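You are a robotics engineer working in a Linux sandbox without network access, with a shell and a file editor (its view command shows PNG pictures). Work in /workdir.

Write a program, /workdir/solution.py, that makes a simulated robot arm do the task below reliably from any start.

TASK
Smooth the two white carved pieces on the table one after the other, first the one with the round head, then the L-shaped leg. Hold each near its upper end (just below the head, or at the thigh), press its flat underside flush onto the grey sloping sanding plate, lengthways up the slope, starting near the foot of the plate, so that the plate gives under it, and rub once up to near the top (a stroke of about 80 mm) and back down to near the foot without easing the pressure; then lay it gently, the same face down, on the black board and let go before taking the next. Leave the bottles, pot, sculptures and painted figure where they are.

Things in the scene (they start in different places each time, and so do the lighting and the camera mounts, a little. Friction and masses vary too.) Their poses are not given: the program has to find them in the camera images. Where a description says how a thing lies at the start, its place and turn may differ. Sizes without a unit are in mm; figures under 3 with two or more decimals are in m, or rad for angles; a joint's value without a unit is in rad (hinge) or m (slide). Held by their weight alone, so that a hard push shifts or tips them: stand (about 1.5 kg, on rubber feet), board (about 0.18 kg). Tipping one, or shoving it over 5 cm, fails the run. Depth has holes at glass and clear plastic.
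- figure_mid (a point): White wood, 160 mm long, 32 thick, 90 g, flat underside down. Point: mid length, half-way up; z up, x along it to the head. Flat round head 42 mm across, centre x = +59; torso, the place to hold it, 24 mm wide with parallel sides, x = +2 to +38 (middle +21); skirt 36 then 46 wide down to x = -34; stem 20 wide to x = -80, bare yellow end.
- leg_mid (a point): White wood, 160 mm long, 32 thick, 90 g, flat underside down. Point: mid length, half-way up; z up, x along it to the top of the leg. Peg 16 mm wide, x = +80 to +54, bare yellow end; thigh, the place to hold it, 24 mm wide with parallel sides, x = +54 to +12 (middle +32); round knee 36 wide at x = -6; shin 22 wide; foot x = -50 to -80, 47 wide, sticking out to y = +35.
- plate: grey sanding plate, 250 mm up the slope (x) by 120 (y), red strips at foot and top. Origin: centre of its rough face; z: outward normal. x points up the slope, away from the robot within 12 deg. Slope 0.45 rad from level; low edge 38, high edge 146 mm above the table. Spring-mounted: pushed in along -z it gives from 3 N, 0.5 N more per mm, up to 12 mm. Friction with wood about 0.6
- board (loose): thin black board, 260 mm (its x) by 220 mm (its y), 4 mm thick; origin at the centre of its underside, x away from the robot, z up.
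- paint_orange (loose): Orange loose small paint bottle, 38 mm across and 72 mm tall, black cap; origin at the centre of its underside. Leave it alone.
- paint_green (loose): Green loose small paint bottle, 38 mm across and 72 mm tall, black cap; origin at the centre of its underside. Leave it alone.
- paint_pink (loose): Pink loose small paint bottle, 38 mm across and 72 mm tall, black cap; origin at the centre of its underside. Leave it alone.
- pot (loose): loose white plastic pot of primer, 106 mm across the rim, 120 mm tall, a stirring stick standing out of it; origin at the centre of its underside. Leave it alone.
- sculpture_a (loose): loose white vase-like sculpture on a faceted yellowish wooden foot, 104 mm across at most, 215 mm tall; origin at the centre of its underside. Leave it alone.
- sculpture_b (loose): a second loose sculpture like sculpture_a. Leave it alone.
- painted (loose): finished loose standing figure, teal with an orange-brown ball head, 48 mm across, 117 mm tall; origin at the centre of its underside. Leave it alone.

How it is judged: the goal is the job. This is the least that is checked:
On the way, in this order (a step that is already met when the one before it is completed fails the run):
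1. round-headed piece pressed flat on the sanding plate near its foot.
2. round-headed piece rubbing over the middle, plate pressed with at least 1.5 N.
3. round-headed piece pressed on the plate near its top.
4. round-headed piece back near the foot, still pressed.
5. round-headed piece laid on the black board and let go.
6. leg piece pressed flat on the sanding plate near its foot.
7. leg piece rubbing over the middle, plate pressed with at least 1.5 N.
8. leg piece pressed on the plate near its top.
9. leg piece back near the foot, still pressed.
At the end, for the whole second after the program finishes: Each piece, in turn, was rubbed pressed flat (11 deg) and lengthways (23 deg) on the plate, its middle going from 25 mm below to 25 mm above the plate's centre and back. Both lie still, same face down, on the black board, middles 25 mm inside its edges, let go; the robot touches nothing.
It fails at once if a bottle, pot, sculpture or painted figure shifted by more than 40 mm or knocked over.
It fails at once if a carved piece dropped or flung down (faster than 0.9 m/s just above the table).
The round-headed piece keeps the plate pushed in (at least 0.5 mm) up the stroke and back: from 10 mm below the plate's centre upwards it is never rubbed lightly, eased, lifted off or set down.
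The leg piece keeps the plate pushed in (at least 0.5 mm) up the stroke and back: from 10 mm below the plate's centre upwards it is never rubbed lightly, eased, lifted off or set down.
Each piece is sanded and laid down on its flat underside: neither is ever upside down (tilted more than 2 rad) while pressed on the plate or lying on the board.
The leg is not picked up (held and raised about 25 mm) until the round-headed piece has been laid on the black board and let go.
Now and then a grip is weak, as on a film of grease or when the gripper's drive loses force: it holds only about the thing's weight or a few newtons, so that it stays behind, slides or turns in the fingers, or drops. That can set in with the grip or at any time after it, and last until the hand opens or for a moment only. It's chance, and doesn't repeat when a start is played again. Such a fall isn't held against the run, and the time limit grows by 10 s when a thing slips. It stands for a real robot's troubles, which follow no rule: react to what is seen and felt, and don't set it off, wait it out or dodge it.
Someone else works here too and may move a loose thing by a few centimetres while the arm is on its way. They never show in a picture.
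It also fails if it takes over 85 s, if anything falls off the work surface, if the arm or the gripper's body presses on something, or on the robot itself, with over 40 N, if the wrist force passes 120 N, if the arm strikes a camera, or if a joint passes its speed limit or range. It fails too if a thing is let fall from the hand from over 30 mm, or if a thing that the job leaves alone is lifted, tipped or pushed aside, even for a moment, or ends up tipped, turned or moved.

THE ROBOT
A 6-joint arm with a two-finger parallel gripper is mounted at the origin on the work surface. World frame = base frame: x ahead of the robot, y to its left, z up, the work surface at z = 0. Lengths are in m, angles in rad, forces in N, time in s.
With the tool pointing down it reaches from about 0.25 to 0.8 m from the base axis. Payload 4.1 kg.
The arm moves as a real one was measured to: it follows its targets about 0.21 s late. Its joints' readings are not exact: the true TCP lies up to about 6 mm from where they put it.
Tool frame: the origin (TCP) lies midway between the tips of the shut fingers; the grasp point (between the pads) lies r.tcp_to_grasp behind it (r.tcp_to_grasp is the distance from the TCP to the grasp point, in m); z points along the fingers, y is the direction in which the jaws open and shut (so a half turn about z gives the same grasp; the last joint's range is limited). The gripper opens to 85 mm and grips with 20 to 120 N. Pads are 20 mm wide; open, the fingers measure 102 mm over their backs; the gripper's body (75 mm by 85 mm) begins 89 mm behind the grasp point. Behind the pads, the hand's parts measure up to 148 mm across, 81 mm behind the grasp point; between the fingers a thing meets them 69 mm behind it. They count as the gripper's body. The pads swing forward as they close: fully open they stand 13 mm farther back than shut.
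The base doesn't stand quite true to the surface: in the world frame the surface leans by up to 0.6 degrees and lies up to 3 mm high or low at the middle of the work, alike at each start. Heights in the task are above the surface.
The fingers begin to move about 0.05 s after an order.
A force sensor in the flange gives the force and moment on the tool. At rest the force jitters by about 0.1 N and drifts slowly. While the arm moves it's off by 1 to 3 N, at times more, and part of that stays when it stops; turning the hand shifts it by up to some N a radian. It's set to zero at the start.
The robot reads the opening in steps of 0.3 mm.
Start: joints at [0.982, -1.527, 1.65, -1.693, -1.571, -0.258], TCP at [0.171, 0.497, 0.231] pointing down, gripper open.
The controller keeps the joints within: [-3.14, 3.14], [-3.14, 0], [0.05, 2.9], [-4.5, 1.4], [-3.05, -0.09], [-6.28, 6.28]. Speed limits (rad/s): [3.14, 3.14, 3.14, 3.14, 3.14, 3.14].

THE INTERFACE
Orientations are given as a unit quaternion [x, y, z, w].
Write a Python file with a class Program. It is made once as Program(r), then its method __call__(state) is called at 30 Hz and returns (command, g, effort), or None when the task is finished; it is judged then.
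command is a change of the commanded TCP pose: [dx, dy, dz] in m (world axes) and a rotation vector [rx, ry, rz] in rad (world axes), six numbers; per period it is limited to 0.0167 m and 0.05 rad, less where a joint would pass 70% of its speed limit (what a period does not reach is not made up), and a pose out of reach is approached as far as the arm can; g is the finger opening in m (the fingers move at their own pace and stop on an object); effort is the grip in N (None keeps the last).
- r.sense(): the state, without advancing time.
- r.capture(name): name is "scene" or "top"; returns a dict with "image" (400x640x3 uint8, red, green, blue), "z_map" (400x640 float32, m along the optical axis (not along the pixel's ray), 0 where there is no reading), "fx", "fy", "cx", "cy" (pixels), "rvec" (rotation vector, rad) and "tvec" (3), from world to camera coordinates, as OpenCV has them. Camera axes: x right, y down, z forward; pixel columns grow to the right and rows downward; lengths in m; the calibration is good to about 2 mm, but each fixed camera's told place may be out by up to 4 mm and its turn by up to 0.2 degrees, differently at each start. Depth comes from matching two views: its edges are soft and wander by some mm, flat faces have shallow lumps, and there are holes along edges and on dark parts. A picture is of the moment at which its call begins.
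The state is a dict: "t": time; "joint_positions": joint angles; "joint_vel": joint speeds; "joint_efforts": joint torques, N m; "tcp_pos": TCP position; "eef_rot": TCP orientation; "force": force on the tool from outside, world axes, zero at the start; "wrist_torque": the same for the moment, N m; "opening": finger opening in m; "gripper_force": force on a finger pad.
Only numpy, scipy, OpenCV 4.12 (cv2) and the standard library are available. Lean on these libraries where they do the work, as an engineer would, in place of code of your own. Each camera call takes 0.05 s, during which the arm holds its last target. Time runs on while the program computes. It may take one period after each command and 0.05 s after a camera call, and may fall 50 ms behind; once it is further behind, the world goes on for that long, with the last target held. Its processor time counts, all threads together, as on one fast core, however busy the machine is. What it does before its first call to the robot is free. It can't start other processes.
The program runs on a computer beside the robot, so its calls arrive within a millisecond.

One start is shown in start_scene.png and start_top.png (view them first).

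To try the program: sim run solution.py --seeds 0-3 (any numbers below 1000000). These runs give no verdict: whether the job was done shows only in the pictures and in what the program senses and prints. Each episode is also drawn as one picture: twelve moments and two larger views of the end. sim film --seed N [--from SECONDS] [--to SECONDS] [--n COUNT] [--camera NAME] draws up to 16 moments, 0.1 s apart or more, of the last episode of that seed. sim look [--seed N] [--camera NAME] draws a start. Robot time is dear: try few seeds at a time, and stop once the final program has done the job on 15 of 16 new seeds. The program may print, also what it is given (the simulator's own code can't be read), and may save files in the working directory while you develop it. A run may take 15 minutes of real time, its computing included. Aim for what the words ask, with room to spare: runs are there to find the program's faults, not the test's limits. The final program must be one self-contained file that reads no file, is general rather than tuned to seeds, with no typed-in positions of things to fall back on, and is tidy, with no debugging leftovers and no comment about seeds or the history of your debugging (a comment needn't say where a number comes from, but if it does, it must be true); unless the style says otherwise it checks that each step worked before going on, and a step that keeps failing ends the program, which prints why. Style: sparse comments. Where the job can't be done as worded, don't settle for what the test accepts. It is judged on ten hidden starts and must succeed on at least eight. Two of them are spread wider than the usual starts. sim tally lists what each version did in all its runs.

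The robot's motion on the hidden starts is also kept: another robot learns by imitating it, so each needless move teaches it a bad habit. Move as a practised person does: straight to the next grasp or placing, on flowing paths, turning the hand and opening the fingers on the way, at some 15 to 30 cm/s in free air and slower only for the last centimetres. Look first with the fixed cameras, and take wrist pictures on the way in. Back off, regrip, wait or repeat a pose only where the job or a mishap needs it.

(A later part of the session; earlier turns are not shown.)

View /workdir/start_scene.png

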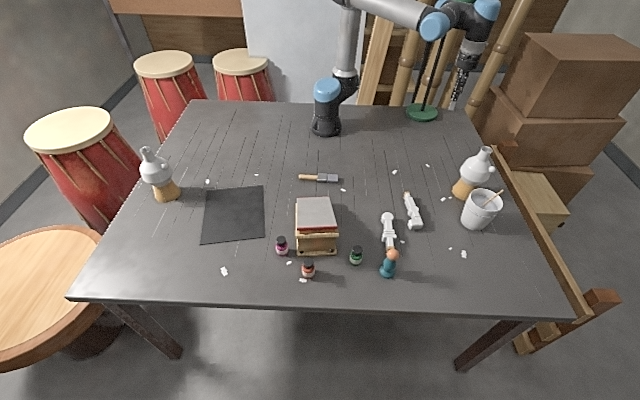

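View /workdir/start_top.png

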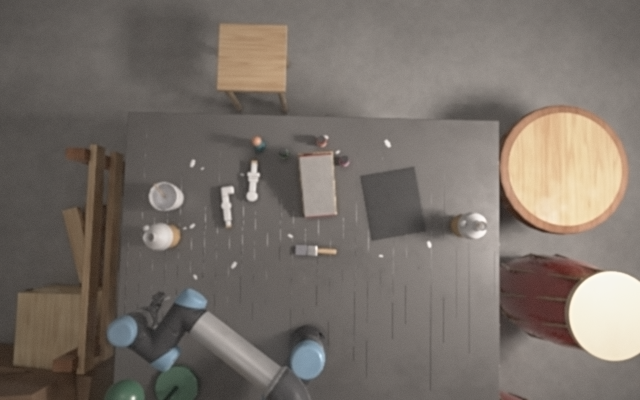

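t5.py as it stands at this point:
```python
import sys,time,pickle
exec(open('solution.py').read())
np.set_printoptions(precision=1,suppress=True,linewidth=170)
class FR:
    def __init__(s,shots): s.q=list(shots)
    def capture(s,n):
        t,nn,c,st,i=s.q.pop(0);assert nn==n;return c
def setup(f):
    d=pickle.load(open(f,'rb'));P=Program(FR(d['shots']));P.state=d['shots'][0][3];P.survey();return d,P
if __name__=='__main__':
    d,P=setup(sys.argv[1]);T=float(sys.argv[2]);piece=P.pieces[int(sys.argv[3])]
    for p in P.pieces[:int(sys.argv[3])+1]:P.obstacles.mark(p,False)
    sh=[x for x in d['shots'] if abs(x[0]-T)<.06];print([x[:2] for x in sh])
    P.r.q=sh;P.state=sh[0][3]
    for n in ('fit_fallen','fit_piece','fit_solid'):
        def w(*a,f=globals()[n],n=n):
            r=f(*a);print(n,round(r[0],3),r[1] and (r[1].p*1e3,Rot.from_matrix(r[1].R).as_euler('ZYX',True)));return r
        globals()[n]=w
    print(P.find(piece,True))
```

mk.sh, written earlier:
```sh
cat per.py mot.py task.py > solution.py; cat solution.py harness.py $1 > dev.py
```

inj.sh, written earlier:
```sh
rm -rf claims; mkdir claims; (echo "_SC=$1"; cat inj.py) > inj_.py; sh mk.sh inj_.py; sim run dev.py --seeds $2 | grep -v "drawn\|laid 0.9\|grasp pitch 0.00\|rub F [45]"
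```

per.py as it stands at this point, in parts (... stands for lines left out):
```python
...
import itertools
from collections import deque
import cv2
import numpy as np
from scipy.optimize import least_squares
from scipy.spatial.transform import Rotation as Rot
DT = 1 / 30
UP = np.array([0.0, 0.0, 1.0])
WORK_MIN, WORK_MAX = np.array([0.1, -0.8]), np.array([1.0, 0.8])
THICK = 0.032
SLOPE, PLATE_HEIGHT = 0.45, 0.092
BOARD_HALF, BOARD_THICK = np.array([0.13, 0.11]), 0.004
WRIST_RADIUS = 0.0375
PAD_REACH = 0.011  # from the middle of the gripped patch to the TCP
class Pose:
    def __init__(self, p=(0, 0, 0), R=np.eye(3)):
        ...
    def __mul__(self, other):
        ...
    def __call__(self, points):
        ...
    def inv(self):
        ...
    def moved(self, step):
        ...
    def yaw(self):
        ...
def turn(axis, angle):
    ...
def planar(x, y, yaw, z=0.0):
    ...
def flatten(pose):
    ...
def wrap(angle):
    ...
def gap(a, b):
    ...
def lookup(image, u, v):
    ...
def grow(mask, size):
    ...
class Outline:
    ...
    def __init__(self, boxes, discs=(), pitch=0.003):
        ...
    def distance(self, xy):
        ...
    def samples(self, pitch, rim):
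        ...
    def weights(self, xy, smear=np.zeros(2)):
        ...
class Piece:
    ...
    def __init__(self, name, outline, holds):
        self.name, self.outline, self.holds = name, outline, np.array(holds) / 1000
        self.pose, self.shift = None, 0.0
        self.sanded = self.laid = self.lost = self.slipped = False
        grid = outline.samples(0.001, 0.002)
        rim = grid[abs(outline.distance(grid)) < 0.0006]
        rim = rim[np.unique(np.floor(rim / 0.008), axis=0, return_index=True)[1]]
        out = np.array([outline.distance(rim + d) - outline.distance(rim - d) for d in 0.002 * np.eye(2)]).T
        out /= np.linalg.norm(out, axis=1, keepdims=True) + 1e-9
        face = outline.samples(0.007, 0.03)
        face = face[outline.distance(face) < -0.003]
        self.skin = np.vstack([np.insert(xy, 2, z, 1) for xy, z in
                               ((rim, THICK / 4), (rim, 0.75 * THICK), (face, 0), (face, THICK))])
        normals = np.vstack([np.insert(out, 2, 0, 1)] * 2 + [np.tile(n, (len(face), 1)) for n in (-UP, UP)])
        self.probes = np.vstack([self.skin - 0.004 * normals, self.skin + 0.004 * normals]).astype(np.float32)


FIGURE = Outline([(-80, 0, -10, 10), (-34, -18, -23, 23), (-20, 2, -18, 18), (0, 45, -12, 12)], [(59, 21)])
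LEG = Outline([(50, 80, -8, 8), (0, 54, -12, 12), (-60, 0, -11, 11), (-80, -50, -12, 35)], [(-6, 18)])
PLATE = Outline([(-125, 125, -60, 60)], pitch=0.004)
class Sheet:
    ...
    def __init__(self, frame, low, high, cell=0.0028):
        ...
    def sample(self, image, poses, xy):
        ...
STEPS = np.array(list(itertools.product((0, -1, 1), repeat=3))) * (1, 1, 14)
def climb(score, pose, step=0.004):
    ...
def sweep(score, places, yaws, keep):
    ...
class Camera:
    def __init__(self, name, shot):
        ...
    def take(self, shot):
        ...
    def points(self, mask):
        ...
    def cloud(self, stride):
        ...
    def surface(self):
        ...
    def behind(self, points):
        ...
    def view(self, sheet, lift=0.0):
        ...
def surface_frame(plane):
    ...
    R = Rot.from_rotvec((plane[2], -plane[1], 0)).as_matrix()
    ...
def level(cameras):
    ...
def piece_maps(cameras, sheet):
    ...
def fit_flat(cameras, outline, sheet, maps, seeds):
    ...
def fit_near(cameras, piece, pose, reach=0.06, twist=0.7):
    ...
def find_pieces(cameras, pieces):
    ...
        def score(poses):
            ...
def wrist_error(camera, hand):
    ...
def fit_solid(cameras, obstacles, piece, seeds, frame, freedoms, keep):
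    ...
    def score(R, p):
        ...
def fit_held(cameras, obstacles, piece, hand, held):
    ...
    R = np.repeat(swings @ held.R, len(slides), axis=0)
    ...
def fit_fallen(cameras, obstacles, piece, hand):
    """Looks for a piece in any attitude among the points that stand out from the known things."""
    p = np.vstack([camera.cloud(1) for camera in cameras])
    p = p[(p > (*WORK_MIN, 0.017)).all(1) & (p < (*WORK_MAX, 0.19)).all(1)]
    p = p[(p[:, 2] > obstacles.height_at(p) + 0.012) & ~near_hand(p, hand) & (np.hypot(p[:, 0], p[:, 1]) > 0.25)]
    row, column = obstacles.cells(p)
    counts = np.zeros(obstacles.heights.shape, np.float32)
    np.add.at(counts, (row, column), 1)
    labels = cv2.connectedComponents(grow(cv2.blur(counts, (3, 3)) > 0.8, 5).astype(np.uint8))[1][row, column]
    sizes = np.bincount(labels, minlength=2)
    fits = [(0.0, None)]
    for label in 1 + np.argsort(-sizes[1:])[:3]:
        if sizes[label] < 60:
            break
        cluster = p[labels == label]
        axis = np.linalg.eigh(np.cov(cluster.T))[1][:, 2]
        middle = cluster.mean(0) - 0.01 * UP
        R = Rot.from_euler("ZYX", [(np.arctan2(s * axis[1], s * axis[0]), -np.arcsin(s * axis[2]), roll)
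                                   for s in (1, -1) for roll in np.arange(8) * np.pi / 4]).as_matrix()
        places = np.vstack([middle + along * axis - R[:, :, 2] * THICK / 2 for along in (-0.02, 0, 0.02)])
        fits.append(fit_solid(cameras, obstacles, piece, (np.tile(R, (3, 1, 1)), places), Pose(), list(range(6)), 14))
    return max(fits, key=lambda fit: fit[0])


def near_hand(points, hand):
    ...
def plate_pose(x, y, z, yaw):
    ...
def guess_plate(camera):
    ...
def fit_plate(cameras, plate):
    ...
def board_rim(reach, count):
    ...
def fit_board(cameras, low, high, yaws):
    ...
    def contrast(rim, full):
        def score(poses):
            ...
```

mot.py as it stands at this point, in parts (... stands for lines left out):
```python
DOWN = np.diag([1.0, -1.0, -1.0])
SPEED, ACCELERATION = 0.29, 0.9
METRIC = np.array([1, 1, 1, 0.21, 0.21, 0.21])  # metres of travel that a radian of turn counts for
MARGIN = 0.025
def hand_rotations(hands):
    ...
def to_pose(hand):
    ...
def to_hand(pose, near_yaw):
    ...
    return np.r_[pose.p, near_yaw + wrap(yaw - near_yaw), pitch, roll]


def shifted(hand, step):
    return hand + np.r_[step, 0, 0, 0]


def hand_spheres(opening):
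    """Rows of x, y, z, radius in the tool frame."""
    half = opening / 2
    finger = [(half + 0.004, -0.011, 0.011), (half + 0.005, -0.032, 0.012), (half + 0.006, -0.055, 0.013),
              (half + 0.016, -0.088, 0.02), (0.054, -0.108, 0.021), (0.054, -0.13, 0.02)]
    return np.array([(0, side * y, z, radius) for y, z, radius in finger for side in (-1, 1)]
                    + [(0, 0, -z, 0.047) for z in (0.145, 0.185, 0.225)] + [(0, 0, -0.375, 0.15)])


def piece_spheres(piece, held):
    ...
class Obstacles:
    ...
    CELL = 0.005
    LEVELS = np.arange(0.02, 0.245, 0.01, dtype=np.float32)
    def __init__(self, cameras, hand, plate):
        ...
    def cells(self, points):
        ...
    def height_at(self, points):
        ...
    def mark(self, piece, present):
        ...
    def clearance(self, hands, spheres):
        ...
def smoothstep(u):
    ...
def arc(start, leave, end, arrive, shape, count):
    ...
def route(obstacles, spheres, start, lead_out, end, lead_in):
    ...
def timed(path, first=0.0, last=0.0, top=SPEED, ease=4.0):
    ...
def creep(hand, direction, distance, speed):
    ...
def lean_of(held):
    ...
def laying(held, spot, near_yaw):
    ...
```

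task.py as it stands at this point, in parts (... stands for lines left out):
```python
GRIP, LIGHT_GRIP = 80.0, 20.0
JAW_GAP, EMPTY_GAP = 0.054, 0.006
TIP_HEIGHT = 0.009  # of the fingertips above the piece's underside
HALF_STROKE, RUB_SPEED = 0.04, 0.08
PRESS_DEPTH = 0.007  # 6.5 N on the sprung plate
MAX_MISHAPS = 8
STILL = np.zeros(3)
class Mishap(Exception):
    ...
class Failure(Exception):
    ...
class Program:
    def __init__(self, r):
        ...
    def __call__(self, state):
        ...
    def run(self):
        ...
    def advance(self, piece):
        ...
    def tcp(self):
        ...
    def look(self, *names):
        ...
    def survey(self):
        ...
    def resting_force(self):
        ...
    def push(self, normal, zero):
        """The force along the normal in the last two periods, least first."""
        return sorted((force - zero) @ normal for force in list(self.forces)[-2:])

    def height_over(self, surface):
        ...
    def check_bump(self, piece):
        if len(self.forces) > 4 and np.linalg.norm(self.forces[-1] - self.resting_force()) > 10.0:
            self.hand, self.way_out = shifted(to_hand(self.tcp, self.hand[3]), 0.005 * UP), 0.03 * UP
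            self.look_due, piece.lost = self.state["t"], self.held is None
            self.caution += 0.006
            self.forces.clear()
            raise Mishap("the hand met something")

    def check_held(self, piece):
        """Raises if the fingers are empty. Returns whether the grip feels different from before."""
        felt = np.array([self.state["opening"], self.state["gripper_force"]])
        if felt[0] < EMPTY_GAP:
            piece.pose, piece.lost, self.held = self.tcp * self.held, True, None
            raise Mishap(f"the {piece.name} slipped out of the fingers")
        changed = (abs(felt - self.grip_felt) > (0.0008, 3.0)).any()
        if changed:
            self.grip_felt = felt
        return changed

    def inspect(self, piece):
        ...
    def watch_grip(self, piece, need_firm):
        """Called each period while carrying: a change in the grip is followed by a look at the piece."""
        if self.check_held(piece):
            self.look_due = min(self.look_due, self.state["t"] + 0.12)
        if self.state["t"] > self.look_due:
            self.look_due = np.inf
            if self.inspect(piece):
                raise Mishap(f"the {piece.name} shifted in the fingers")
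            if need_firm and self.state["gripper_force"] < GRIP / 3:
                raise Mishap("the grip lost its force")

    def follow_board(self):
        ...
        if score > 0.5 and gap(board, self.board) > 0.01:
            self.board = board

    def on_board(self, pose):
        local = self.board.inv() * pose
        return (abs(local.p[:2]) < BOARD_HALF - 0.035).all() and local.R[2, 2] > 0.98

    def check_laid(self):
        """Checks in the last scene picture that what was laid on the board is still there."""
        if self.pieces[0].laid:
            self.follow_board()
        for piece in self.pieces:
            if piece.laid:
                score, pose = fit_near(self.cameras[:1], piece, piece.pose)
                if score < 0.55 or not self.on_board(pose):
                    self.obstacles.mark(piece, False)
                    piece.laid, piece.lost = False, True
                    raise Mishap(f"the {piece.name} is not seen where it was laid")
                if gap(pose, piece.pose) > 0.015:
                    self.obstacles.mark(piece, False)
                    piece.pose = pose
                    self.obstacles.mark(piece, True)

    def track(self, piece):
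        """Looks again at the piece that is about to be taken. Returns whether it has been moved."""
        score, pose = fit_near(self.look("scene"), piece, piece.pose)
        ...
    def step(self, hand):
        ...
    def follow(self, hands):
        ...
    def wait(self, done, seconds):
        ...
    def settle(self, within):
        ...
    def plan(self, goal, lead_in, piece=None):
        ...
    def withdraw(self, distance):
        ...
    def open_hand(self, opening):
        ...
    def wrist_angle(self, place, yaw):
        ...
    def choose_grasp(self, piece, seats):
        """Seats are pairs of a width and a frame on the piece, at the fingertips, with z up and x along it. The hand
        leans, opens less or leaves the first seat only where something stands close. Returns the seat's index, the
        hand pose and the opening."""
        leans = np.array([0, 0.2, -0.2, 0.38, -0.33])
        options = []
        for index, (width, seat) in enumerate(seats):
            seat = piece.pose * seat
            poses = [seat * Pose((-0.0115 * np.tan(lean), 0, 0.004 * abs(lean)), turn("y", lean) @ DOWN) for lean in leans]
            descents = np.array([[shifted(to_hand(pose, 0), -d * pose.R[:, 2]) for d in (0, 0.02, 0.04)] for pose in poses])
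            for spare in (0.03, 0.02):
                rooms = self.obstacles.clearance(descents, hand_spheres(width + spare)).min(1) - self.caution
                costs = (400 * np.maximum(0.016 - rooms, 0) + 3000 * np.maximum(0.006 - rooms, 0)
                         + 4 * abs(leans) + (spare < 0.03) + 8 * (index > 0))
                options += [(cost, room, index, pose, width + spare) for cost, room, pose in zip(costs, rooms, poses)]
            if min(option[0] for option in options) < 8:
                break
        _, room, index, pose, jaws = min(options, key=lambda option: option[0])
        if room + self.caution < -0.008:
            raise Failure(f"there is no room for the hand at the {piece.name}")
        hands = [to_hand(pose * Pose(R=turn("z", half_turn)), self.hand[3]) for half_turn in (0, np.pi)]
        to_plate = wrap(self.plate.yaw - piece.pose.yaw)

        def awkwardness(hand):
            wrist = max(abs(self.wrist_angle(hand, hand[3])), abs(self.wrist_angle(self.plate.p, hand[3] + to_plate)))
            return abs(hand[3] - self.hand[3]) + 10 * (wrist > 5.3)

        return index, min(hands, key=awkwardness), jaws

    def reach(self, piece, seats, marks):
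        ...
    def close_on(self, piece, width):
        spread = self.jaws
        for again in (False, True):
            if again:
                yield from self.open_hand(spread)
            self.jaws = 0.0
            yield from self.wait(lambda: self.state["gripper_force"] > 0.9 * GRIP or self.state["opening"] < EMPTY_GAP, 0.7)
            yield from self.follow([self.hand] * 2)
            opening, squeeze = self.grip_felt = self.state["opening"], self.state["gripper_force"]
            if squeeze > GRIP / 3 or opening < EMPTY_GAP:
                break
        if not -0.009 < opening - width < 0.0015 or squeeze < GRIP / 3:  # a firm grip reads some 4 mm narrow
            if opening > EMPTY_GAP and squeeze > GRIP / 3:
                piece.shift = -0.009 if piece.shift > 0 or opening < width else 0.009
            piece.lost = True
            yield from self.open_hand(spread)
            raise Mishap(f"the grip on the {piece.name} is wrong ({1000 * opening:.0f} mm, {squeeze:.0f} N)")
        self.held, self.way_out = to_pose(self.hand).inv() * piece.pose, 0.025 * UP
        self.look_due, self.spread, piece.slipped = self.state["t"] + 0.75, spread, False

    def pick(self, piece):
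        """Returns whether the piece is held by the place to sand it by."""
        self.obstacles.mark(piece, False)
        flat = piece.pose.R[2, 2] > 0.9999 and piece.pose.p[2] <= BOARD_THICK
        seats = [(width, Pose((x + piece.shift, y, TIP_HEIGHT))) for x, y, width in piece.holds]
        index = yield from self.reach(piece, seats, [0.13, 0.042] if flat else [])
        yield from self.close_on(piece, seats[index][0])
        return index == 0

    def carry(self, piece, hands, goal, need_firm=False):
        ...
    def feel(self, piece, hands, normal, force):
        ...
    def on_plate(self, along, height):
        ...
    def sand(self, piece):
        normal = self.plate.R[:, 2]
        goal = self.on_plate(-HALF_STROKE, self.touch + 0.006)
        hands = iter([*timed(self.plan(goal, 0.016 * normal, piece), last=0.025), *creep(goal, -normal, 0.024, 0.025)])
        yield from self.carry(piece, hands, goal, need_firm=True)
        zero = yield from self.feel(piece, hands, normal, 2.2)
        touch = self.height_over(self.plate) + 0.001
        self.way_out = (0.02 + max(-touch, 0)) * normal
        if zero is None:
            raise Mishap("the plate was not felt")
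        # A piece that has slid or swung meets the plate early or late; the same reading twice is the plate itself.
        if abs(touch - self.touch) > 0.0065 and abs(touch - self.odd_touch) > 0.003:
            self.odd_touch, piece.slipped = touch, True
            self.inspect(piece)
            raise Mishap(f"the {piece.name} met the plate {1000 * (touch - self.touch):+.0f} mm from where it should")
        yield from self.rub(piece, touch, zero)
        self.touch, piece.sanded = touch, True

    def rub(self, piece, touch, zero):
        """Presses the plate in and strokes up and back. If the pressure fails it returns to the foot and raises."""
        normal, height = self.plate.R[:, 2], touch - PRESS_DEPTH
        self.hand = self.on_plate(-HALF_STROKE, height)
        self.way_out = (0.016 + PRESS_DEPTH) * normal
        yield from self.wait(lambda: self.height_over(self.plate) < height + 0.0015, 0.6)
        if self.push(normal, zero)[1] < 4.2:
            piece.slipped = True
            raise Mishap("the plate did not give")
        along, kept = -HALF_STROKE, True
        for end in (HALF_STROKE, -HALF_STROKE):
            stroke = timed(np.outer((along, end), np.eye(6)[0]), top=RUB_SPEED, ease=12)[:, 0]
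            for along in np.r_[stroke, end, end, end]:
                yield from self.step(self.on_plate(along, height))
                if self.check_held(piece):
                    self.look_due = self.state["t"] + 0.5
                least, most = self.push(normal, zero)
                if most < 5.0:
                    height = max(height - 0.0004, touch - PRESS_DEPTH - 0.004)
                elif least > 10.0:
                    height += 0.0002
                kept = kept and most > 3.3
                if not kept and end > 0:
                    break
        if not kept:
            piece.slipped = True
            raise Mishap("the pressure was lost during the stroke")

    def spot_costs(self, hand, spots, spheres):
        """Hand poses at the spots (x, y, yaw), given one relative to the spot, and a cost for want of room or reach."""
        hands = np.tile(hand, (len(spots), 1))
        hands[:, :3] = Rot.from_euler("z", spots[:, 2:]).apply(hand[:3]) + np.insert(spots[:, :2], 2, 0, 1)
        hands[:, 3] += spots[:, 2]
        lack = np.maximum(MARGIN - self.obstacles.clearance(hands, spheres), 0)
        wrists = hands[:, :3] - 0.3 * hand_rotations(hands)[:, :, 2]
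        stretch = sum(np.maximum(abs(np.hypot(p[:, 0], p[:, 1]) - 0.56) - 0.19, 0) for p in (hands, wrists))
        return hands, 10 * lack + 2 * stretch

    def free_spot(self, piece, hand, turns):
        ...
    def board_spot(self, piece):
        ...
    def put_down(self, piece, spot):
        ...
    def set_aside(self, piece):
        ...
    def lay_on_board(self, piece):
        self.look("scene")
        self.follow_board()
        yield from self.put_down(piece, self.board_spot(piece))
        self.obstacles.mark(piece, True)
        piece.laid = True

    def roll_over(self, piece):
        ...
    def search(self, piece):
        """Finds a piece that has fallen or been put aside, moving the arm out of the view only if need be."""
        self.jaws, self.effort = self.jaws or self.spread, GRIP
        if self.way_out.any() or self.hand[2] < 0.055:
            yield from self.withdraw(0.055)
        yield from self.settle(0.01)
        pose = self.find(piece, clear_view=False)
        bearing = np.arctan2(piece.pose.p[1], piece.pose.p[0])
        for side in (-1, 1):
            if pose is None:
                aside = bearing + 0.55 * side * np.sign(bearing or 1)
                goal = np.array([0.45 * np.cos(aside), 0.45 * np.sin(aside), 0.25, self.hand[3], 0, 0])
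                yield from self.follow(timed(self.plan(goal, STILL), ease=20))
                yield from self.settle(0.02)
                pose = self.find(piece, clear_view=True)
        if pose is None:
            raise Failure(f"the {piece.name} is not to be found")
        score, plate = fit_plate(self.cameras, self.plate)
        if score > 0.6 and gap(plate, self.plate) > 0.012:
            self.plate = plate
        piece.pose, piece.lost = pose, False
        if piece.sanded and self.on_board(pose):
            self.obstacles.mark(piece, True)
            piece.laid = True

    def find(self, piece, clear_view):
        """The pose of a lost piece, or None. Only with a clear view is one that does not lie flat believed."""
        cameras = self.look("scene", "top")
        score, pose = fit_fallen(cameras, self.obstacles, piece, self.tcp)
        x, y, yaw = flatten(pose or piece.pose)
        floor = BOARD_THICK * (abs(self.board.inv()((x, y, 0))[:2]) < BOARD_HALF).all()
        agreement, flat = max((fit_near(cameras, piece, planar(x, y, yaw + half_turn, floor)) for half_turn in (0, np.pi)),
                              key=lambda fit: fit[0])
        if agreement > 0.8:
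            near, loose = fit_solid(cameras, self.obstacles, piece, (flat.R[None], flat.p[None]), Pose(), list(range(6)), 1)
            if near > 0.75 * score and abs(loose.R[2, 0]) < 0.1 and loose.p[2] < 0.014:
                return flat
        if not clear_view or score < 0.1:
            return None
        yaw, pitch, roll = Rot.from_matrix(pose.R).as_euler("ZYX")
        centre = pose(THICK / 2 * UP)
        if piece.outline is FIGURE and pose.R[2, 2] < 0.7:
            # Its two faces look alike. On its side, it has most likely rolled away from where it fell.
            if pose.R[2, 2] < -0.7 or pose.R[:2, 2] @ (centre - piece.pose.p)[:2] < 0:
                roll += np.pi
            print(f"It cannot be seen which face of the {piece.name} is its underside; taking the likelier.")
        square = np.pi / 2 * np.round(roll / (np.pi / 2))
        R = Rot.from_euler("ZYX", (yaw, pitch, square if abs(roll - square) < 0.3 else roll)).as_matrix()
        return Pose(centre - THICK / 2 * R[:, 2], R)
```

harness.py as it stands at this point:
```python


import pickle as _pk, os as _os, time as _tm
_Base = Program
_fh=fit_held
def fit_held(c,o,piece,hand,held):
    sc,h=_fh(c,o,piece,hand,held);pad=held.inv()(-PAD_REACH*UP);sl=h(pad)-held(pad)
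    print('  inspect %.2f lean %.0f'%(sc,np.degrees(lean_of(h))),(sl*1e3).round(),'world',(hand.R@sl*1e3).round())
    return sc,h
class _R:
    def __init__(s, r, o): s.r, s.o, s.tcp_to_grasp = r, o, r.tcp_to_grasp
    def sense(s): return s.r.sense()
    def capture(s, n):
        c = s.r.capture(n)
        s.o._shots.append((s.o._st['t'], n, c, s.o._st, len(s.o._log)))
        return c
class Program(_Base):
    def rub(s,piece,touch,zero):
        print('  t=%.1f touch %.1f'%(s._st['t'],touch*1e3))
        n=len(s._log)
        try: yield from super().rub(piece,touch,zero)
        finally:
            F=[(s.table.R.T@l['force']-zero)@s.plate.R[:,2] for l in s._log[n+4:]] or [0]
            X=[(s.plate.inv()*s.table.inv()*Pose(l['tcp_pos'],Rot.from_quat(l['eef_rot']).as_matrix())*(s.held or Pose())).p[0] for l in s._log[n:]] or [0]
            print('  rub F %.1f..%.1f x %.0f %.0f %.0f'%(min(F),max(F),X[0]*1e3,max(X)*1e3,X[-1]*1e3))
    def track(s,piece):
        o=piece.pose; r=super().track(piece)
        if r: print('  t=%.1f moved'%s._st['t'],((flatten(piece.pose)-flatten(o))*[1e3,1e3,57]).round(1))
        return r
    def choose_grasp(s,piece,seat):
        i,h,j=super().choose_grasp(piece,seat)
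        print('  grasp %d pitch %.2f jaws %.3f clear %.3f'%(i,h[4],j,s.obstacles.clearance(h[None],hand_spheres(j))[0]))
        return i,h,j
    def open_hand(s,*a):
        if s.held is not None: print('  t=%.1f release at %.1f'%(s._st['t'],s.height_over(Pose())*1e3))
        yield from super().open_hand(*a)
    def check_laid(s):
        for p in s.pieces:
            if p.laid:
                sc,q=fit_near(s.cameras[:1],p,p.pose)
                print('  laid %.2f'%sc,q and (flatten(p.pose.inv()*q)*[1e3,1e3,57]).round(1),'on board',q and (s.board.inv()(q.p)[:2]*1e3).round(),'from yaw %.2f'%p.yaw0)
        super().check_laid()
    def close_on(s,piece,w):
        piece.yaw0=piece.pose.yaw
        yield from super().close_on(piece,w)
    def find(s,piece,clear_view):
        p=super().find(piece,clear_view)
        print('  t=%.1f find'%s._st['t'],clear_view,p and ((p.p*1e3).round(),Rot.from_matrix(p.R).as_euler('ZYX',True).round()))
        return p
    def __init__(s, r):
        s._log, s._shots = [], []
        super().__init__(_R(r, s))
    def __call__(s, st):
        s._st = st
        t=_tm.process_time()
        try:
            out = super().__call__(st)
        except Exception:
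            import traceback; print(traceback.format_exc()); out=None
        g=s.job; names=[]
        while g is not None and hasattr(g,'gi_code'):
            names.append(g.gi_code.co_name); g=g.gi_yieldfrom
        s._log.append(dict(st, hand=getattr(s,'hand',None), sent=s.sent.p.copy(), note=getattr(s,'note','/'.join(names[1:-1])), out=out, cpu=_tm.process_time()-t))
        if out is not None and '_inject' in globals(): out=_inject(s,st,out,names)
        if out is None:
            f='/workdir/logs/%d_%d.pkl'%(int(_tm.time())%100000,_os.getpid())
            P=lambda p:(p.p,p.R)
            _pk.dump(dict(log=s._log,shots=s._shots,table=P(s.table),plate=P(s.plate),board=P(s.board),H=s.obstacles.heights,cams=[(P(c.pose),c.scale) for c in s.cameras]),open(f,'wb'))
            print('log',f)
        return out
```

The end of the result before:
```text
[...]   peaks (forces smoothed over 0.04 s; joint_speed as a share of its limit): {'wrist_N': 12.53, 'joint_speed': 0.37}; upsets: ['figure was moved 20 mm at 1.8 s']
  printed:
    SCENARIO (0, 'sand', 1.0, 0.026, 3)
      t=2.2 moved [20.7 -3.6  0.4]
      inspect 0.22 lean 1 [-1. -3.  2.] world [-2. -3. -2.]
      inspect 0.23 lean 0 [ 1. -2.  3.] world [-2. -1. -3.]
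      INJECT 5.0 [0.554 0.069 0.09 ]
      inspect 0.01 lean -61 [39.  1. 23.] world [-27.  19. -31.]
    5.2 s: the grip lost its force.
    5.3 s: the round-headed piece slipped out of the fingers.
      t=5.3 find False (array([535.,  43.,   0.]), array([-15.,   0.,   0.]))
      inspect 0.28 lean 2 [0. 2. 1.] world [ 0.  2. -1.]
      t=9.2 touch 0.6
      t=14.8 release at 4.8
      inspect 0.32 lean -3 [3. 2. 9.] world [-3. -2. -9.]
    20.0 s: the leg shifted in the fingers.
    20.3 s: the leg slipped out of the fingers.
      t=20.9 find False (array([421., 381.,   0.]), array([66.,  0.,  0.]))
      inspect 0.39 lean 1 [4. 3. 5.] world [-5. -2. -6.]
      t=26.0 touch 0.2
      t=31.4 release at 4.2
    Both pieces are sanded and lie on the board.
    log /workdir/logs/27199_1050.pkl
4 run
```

```bash
cd /workdir; wc -l per.py mot.py task.py; sim film --seed 15 --from 25 --to 34 --n 6; python3 - <<'E'
import cv2,glob
f=sorted(glob.glob('pics/part_*_15.png'))[-1];im=cv2.imread(f);print(im.shape);cv2.imwrite('o1.png',im)
E
```

View /workdir/o1.png

```text
  459 per.py
  169 mot.py
  574 task.py
 1202 total
picture: /workdir/pics/part_1_15.png
(600, 1200, 3)
```

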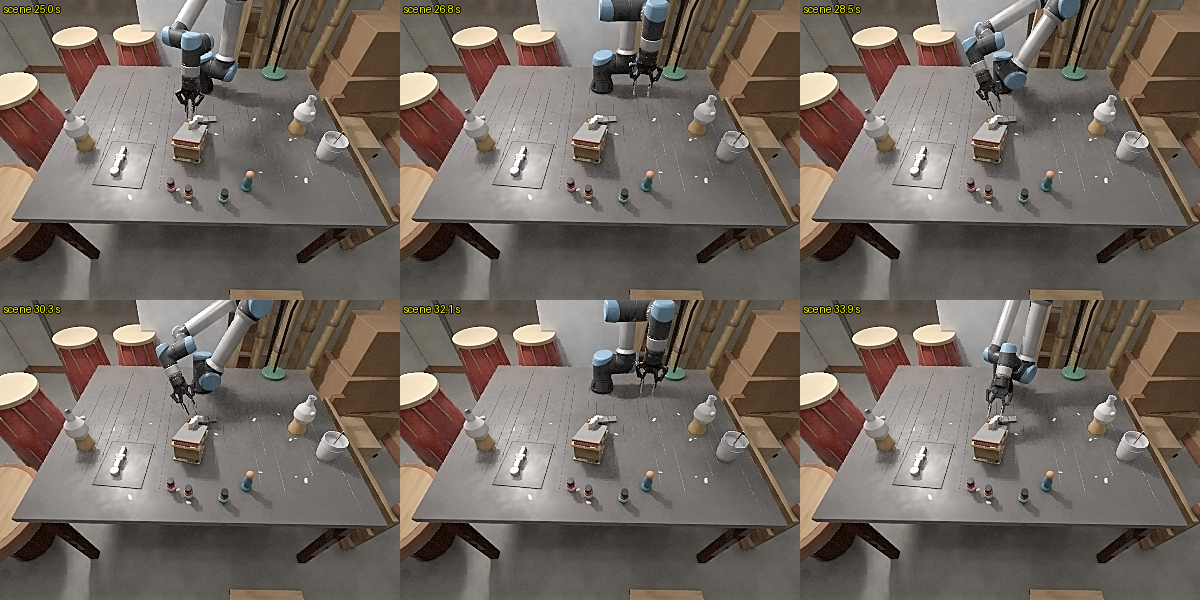

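```bash
cd /workdir; python3 - <<'E'
def sub(s,a,b):
    assert a in s,a
    return s.replace(a,b)
s=open('per.py').read()
a=s.index("        middle = cluster.mean(0)");b=s.index("    return max(fits, key=lambda fit: fit[0])\n\n\ndef near_hand")
s=s[:a]+'''        frame = Pose(cluster.mean(0) - 0.01 * UP, turn("z", np.arctan2(axis[1], axis[0])) @ turn("y", -np.arcsin(axis[2])))
        for quarters in range(4):
            R = np.array([turn("z", half_turn) @ turn("x", quarters * np.pi / 2) for half_turn in (0, np.pi)] * 5)
            p = np.outer(np.arange(10) // 2 - 2, (0.012, 0, 0)) - R[:, :, 2] * THICK / 2
            score, pose = fit_solid(cameras, obstacles, piece, (R, p), frame, [0, 1, 2, 4, 5], 3)
            fits.append((score * (1 if quarters else 1.15), frame * pose))
'''+s[b:]
s=sub(s,'"""Looks for a piece in any attitude among the points that stand out from the known things."""','"""Looks for a piece, on any of its sides, among the points that stand out from the known things."""')
s=sub(s,"np.argsort(-sizes[1:])[:3]","np.argsort(-sizes[1:])[:2]")
s=sub(s,"self.sanded = self.laid = self.lost","self.sanded = self.laid = self.checked = self.lost")
open('per.py','w').write(s)

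s=open('mot.py').read()
s=sub(s,"def hand_spheres","""def overreach(hands):
    \"\"\"How far the wrist or the TCP is nearer to the base, or farther from it, than suits the arm.\"\"\"
    wrists = hands[..., :3] - 0.335 * hand_rotations(hands)[..., 2]
    return sum(np.maximum(abs(np.hypot(p[..., 0], p[..., 1]) - 0.53) - 0.27, 0) for p in (hands, wrists))


def hand_spheres""")
open('mot.py','w').write(s)

s=open('task.py').read()
s=sub(s,"""        return sorted((force - zero) @ normal for force in list(self.forces)[-2:])""","""        pushes = (np.array(self.forces)[-2:] - zero) @ normal
        return pushes.min(), pushes.max()""")
s=sub(s,'''"""The force along the normal in the last two periods, least first."""''','''"""The least and the greatest force along the normal in the last two periods."""''')
s=sub(s,"""        wrists = hands[:, :3] - 0.3 * hand_rotations(hands)[:, :, 2]
        stretch = sum(np.maximum(abs(np.hypot(p[:, 0], p[:, 1]) - 0.56) - 0.19, 0) for p in (hands, wrists))
        return hands, 10 * lack + 2 * stretch
""","""        return hands, 10 * lack + 5 * overreach(hands)
""")
a=s.index("        leans = np.array([0, 0.2");b=s.index("        _, room, index, pose, jaws = min")
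s=s[:a]+'''        leans = np.array([0, 0.2, -0.2, 0.38, -0.33])
        options = []
        for index, (width, seat) in enumerate(seats):
            grips = [seat * Pose((-0.0115 * np.tan(lean), 0, 0.004 * abs(lean)), turn("y", lean) @ DOWN) for lean in leans]
            poses = [piece.pose * grip for grip in grips]
            descents = np.array([[shifted(to_hand(pose, 0), -d * pose.R[:, 2]) for d in (0, 0.02, 0.04)] for pose in poses])
            posture = 2 * abs(leans) + 2 * abs(descents[:, 0, 4]) + 400 * overreach(descents[:, 0]) + 8 * (index > 0)
            if index == 0 and not piece.sanded:
                folded = overreach(np.array([to_hand(self.plate * Pose((-HALF_STROKE, 0, 0)) * grip, 0) for grip in grips]))
                posture += 400 * np.maximum(folded - min(folded[0], 0.03), 0)
            for spare in (0.03, 0.02):
                spheres = hand_spheres(width + spare)[0 if piece.flat else 2:]  # on a slope the tips are meant to be close
                rooms = self.obstacles.clearance(descents, spheres).min(1) - self.caution
                costs = posture + 400 * np.maximum(0.016 - rooms, 0) + 3000 * np.maximum(0.006 - rooms, 0) + (spare < 0.03)
                options += [(cost, room, index, pose, width + spare) for cost, room, pose in zip(costs, rooms, poses)]
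            if min(option[0] for option in options) < 8:
                break
'''+s[b:]
s=sub(s,"""        flat = piece.pose.R[2, 2] > 0.9999 and piece.pose.p[2] <= BOARD_THICK
        seats = [(width, Pose((x + piece.shift, y, TIP_HEIGHT))) for x, y, width in piece.holds]
        index = yield from self.reach(piece, seats, [0.13, 0.042] if flat else [])
        yield from self.close_on(piece, seats[index][0])
        return index == 0
""","""        height = TIP_HEIGHT if piece.flat else TIP_HEIGHT + 0.003
        seats = [(width, Pose((x + piece.shift, y, height))) for x, y, width in piece.holds]
        index = yield from self.reach(piece, seats, [0.13, 0.042] if piece.flat else [])
        yield from self.close_on(piece, seats[index][0])
        return index == 0 and piece.flat
""")
s=sub(s,'"""Returns whether the piece is held by the place to sand it by."""','"""Returns whether the piece is held well enough to sand it."""')
s=sub(s,"self.look_due, self.spread, piece.slipped = self.state[\"t\"] + 0.75, spread, False","self.look_due, self.spread, piece.slipped = self.state[\"t\"] + 0.75, spread, not piece.flat")
s=sub(s,"piece.shift = -0.009 if piece.shift > 0 or opening < width else 0.009","piece.shift = (-0.009 if piece.shift > 0 or opening < width else 0.009) * piece.flat")
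s=sub(s,"""        piece.pose, piece.lost = pose, False
""","""        piece.pose, piece.lost = pose, False
""")
a=s.index("        yaw, pitch, roll = Rot.from_matrix(pose.R)")
s=s[:a]+'''        if piece.outline is FIGURE and pose.R[2, 2] < 0.7:
            print(f"Both faces of the {piece.name} look alike; its underside is a guess.")
            rolled_away = pose.R[:2, 2] @ (pose(THICK / 2 * UP) - piece.pose.p)[:2] > 0
            if pose.R[2, 2] < -0.7 or not rolled_away:
                pose = pose * Pose(THICK * UP, DOWN)
        return pose
'''
a=s.index("    def check_laid");b=s.index("    def track")
s=s[:a]+'''    def check_laid(self):
        """Checks in the last scene picture that a piece just laid on the board does lie there."""
        for piece in self.pieces:
            if piece.laid and not piece.checked:
                self.follow_board()
                score, pose = fit_near(self.cameras[:1], piece, piece.pose)
                self.obstacles.mark(piece, False)
                if score < 0.65 or not self.on_board(pose):
                    piece.laid, piece.lost = False, True
                    raise Mishap(f"the {piece.name} is not seen where it was laid")
                piece.pose, piece.checked = pose, True
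                self.obstacles.mark(piece, True)

'''+s[b:]
s=sub(s,"""            self.obstacles.mark(piece, True)
            piece.laid = True

    def find""","""            self.obstacles.mark(piece, True)
            piece.laid = piece.checked = True

    def find""")
s=sub(s,"""        zero = yield from self.feel(piece, hands, normal, 2.2)
        touch = self.height_over(self.plate) + 0.001
""","""        grip = self.grip_felt
        zero = yield from self.feel(piece, hands, normal, 2.2)
        touch = self.height_over(self.plate)
""")
s=sub(s,"""        if zero is None:
            raise Mishap("the plate was not felt")
""","""        if zero is None or self.grip_felt is not grip or self.look_due < np.inf:
            piece.slipped = True
            raise Mishap("the plate was not felt" if zero is None else "the grip gave way at the plate")
""")
s=sub(s,"self.on_plate(-HALF_STROKE, self.touch + 0.006)","self.on_plate(-HALF_STROKE, self.touch + 0.007)")
s=sub(s,"""                if self.check_held(piece):
                    self.look_due = self.state["t"] + 0.5
                least""","""                slipped = self.check_held(piece)
                least""")
s=sub(s,"kept = kept and most > 3.3","kept = kept and most > 3.3 and not slipped")
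s=sub(s,'raise Mishap("the pressure was lost during the stroke")','raise Mishap("the grip or the pressure gave way during the stroke")')
s=sub(s,"If the pressure fails it returns to the foot and raises.","If that fails it returns to the foot and raises.")
open('task.py','w').write(s)
s=open('per.py').read()
s=sub(s,"""0.004 * normals]).astype(np.float32)
""","""0.004 * normals]).astype(np.float32)

    @property
    def flat(self):
        return self.pose.R[2, 2] > 0.9999 and self.pose.p[2] <= BOARD_THICK
""")
open('per.py','w').write(s)
s=open('harness.py').read()
s=s.replace("if p.laid:","if p.laid and not p.checked:")
open('harness.py','w').write(s)
E
sed -n '/def carry/,/def rub/p' task.py
```

```text
    def carry(self, piece, hands, goal, need_firm=False):
        """Follows the poses, minding the grip, until the hand is close to the goal."""
        start, away = self.tcp.p, False
        for hand in hands:
            yield from self.step(hand)
            away = away or np.linalg.norm(self.tcp.p - start) > 0.01
            if not away:
                self.forces.clear()
            self.watch_grip(piece, need_firm)
            self.check_bump(piece)
            if away and np.linalg.norm(self.tcp.p - goal[:3]) < 0.02:
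                return

    def feel(self, piece, hands, normal, force):
        """Follows the poses until a surface is felt. Returns the force before that, or None."""
        for hand in hands:
            yield from self.step(hand)
            self.check_held(piece)
            zero = self.resting_force()
            least, most = self.push(normal, zero)
            if least > force or most > force + 1.5:
                return zero
        return None

    def on_plate(self, along, height):
        return to_hand(self.plate * Pose((along, 0, height)) * self.held.inv(), self.hand[3])

    def sand(self, piece):
        normal = self.plate.R[:, 2]
        goal = self.on_plate(-HALF_STROKE, self.touch + 0.007)
        hands = iter([*timed(self.plan(goal, 0.016 * normal, piece), last=0.025), *creep(goal, -normal, 0.024, 0.025)])
        yield from self.carry(piece, hands, goal, need_firm=True)
        grip = self.grip_felt
        zero = yield from self.feel(piece, hands, normal, 2.2)
        touch = self.height_over(self.plate)
        self.way_out = (0.02 + max(-touch, 0)) * normal
        if zero is None or self.grip_felt is not grip or self.look_due < np.inf:
            piece.slipped = True
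            raise Mishap("the plate was not felt" if zero is None else "the grip gave way at the plate")
        # A piece that has slid or swung meets the plate early or late; the same reading twice is the plate itself.
        if abs(touch - self.touch) > 0.0065 and abs(touch - self.odd_touch) > 0.003:
            self.odd_touch, piece.slipped = touch, True
            self.inspect(piece)
            raise Mishap(f"the {piece.name} met the plate {1000 * (touch - self.touch):+.0f} mm from where it should")
        yield from self.rub(piece, touch, zero)
        self.touch, piece.sanded = touch, True

    def rub(self, piece, touch, zero):
```

```bash
cd /workdir; python3 - <<'E'
s=open('task.py').read()
s=s.replace("""            if need_firm and self.state["gripper_force"] < GRIP / 3:
                raise Mishap("the grip lost its force")""","""            if need_firm and not self.grips(piece.holds[0, 2]):
                raise Mishap("the grip gave way")""")
s=s.replace("""    def check_held(self, piece):""","""    def grips(self, width):
        \"\"\"Whether the fingers are firmly shut on something this wide. Under load they read some 4 mm narrow.\"\"\"
        return -0.009 < self.state["opening"] - width < 0.0015 and self.state["gripper_force"] > GRIP / 3

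    def check_held(self, piece):""")
s=s.replace("""        if not -0.009 < opening - width < 0.0015 or squeeze < GRIP / 3:  # a firm grip reads some 4 mm narrow
""","""        if not self.grips(width):
""")
open('task.py','w').write(s)
E
sh inj.sh "[(1,'put_down',0.35,.045,14),(0,'rub',1.2,.05,14),(1,'put_down',0.7,.045,14),(0,'put_down',0.6,.045,14)]" 15-18
```

```text
seed 15: ran (18.7 s, 0.65 s of it while the program computed)
  peaks (forces smoothed over 0.04 s; joint_speed as a share of its limit): {'wrist_N': 9.45, 'joint_speed': 0.35}
  printed:
    SCENARIO (0, 'rub', 1.2, 0.05, 14)
      inspect 0.26 lean -5 [ 2. -4. -2.] world [-4. -2.  2.]
      t=7.4 touch 3.1
      INJECT 8.6 [ 0.525 -0.052  0.113]
      rub F 0.4..6.8 x -11 60 27
    9.5 s: the round-headed piece slipped out of the fingers.
      t=10.1 find False None
      t=11.6 find True (array([373., -18.,  30.]), array([ -6., -27.,  -3.]))
      grasp 0 pitch -0.28 jaws 0.054 clear 0.007
      inspect 0.23 lean -10 [-3. -1. -2.] world [-3.  1.  2.]
      inspect 0.25 lean -9 [ 7. -3. -2.] world [7. 2. 1.]
      t=16.3 release at 0.8
    Traceback (most recent call last):
      File "/workdir/dev.py", line 1271, in __call__
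        out = super().__call__(st)
      File "/workdir/dev.py", line 680, in __call__
        return next(self.job, None)
      File "/workdir/dev.py", line 697, in run
        yield from self.advance(piece)
      File "/workdir/dev.py", line 712, in advance
        yield from self.search(piece)
      File "/workdir/dev.py", line 1176, in search
        pose = self.find(piece, clear_view=False)
      File "/workdir/dev.py", line 1261, in find
        p=super().find(piece,clear_view)
      File "/workdir/dev.py", line 1198, in find
        score, pose = fit_fallen(cameras, self.obstacles, piece, self.tcp)
                      ~~~~~~~~~~^^^^^^^^^^^^^^^^^^^^^^^^^^^^^^^^^^^^^^^^^^
      File "/workdir/dev.py", line 379, in fit_fallen
        cluster = p[labels == label]
                  ~^^^^^^^^^^^^^^^^^
    IndexError: boolean index did not match indexed array along axis 0; size of axis is 10 but size of corresponding boolean axis is 624
    
    log /workdir/logs/27317_8436.pkl
seed 16: ran (33.36 s, 0.57 s of it while the program computed)
  peaks (forces smoothed over 0.04 s; joint_speed as a share of its limit): {'wrist_N': 10.76, 'joint_speed': 0.43}; upsets: ['figure was moved 20 mm at 1.8 s']
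  printed:
    SCENARIO (1, 'put_down', 0.35, 0.045, 14)
      t=2.2 moved [20.2 -2.7  0. ]
      inspect 0.20 lean 0 [-1. -1.  2.] world [-1. -1. -2.]
      t=6.5 touch -0.3
      t=12.2 release at 4.7
      inspect 0.39 lean 1 [6. 4. 3.] world [-7. -3. -3.]
      t=20.4 touch 0.2
      INJECT 23.4 [ 0.582 -0.097  0.101]
      inspect 0.27 lean 1 [22. 13. 22.] world [-10.  14. -29.]
    23.6 s: the leg shifted in the fingers.
      inspect -0.05 lean 21 [ 19.  26. -25.] world [-26.  27.  16.]
      inspect 0.16 lean 27 [36. 14. -6.] world [-36.  14.  -6.]
    24.3 s: the leg shifted in the fingers.
    24.4 s: the leg slipped out of the fingers.
      t=24.5 find False None
      t=26.2 find True (array([412., -95.,  17.]), array([ -4., -14.,  -4.]))
      grasp 0 pitch 0.25 jaws 0.054 clear 0.033
      inspect 0.29 lean 1 [-7.  6. -2.] world [7. 6. 3.]
      t=31.2 release at 3.1
    Both pieces are sanded and lie on the board.
    log /workdir/logs/27327_8437.pkl
seed 17: ran (39.12 s, 0.7 s of it while the program computed)
  peaks (forces smoothed over 0.04 s; joint_speed as a share of its limit): {'wrist_N': 27.07, 'joint_speed': 0.52}
  printed:
    SCENARIO (0, 'put_down', 0.6, 0.045, 14)
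      inspect 0.29 lean 4 [-4. -3. -0.] world [-4.  2. -0.]
      t=6.3 touch 1.4
      INJECT 9.6 [ 0.48  -0.157  0.114]
      inspect 0.04 lean -35 [17.  3.  7.] world [18. -3. -0.]
      inspect 0.10 lean -29 [-33. -20.  12.] world [-28.  20. -20.]
    10.0 s: the round-headed piece shifted in the fingers.
      inspect -0.07 lean 11 [-23.  -1.  11.] world [-21.   1. -15.]
    10.6 s: the round-headed piece slipped out of the fingers.
      t=10.7 find False None
    Both faces of the round-headed piece look alike; its underside is a guess.
      t=12.5 find True (array([ 286., -206.,   18.]), array([-41.,   1.,  90.]))
      grasp 0 pitch 0.01 jaws 0.062 clear 0.065
      t=17.2 release at 24.2
      t=18.2 find False (array([ 228., -196.,    0.]), array([-45.,   0.,   0.]))
      inspect 0.37 lean 0 [-3.  1.  4.] world [-3.  1. -4.]
      t=23.3 release at 6.0
      inspect 0.37 lean 1 [-0.  4.  6.] world [ 1. -4. -6.]
      t=31.9 touch 2.8
      t=36.9 release at 6.1
    Both pieces are sanded and lie on the board.
    log /workdir/logs/27334_8440.pkl
seed 18: ran (30.43 s, 0.57 s of it while the program computed)
  peaks (forces smoothed over 0.04 s; joint_speed as a share of its limit): {'wrist_N': 12.62, 'joint_speed': 0.39}; upsets: ['figure was moved 35 mm at 2.2 s']
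  printed:
    SCENARIO (1, 'put_down', 0.7, 0.045, 14)
      t=2.3 moved [30.9 16.5 -0.8]
      inspect 0.34 lean -0 [-1.  0.  2.] world [-1.  0. -2.]
      t=7.7 touch 2.2
      t=13.2 release at 6.4
      inspect 0.30 lean 0 [4. 3. 1.] world [-5.  0. -1.]
      t=20.3 touch 1.0
      INJECT 23.7 [ 0.451 -0.063  0.15 ]
      inspect -0.11 lean -61 [ -8. -12.  -9.] world [  3. -12.  11.]
      inspect 0.06 lean 15 [ 13.  24. -10.] world [-13.  25.   7.]
      inspect -0.08 lean -41 [ 0.  4. -4.] world [-1.  4.  4.]
    24.6 s: the leg slipped out of the fingers.
      t=24.9 find False None
      t=26.8 find True None
      t=28.9 find True None
    Stopped: the leg is not to be found.
    log /workdir/logs/27327_8442.pkl
4 run
```

```bash
cd /workdir; python3 - <<'E'
s=open('per.py').read()
s=s.replace("""            p = np.outer(np.arange(10) // 2 - 2, (0.012, 0, 0)) - R[:, :, 2] * THICK / 2
            score, pose = fit_solid(cameras, obstacles, piece, (R, p), frame""","""            places = np.outer(np.arange(10) // 2 - 2, (0.012, 0, 0)) - R[:, :, 2] * THICK / 2
            score, pose = fit_solid(cameras, obstacles, piece, (R, places), frame""")
open('per.py','w').write(s)
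E
sh mk.sh; cat > t11.py <<'E'
from t5 import *
for f,T in (('26654_10956',1.7),('26643_10957',1.4),('26755_17860',1.5),('26759_18032',1.7),('27186_1046',2.1),('27327_8437',1.8),('27327_8442',2.2)):
    d,P=setup('logs/%s.pkl'%f);L=d['log'];g=P.pieces[0].pose((0,0,.016))
    D=lambda t:[np.linalg.norm(l['tcp_pos']-g) for l in L if l['t']>=t][0]
    print(f,round(D(T-.05),3),round(D(T+.05),3),[(round(s[0],2),round(D(s[0]),3)) for s in d['shots'][2:6] if s[1]=='scene'])
d,P=setup('logs/27327_8442.pkl')
ims=[]
for t,n,c,st,i in d['shots']:
    if 23.7<t<27 and n=='scene' or 26<t<27: ims.append(cv2.resize(c['image'][100:300,190:430,::-1],None,fx=2.4,fy=2.4,interpolation=2))
cv2.imwrite('o1.png',np.vstack([np.hstack(ims[:3]),np.hstack(ims[-3:])]))
E
python3 t11.py; sed -i "s/'fit_piece'/'fit_near'/" t5.py; python3 t5.py logs/27327_8442.pkl 26.8 1
```

View /workdir/o1.png

```text
26654_10956 0.186 0.145 [(1.71, np.float64(0.177)), (2.38, np.float64(0.064)), (3.69, np.float64(0.026))]
26643_10957 0.304 0.276 [(1.82, np.float64(0.173)), (2.36, np.float64(0.077)), (4.14, np.float64(0.058))]
26755_17860 0.179 0.158 [(1.48, np.float64(0.179)), (1.96, np.float64(0.073)), (3.99, np.float64(0.057))]
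26759_18032 0.195 0.159 [(1.73, np.float64(0.179)), (2.11, np.float64(0.094)), (4.21, np.float64(0.087))]
27186_1046 0.265 0.24 [(2.56, np.float64(0.142)), (3.12, np.float64(0.077)), (4.94, np.float64(0.077))]
27327_8437 0.264 0.237 [(2.2, np.float64(0.151)), (2.9, np.float64(0.055)), (4.68, np.float64(0.09))]
27327_8442 0.199 0.175 [(2.31, np.float64(0.167)), (3.01, np.float64(0.058)), (4.79, np.float64(0.083))]
[(26.7667, 'scene'), (26.7667, 'top')]
fit_solid 0.231 (array([ 20. ,   1.2, -19.1]), array([4.3, 0.4, 0. ]))
fit_solid 0.152 (array([17. , 17.2, -3. ]), array([-2.2, -5.7, 90.3]))
fit_solid 0.22 (array([16.5,  1.9, 12.9]), array([-179.3,   -2.1, -180. ]))
fit_solid 0.234 (array([14.1, 18.5, -1.2]), array([179.3,  -2.1, -90. ]))
fit_fallen 0.266 (array([ 589. , -318.7,    2. ]), array([-170.3,    1. ,    0.1]))
fit_near 0.809 (array([ 595.2, -317. ,    4. ]), array([-171.1,    0. ,    0. ]))
fit_near 0.73 (array([ 603.1, -317.9,    4. ]), array([7.3, 0. , 0. ]))
fit_solid 0.277 (array([ 585.8, -314.9,    2.2]), array([-171.4,    2.5,  -16.3]))
<__main__.Pose object at 0x7fd67fc107d0>
```

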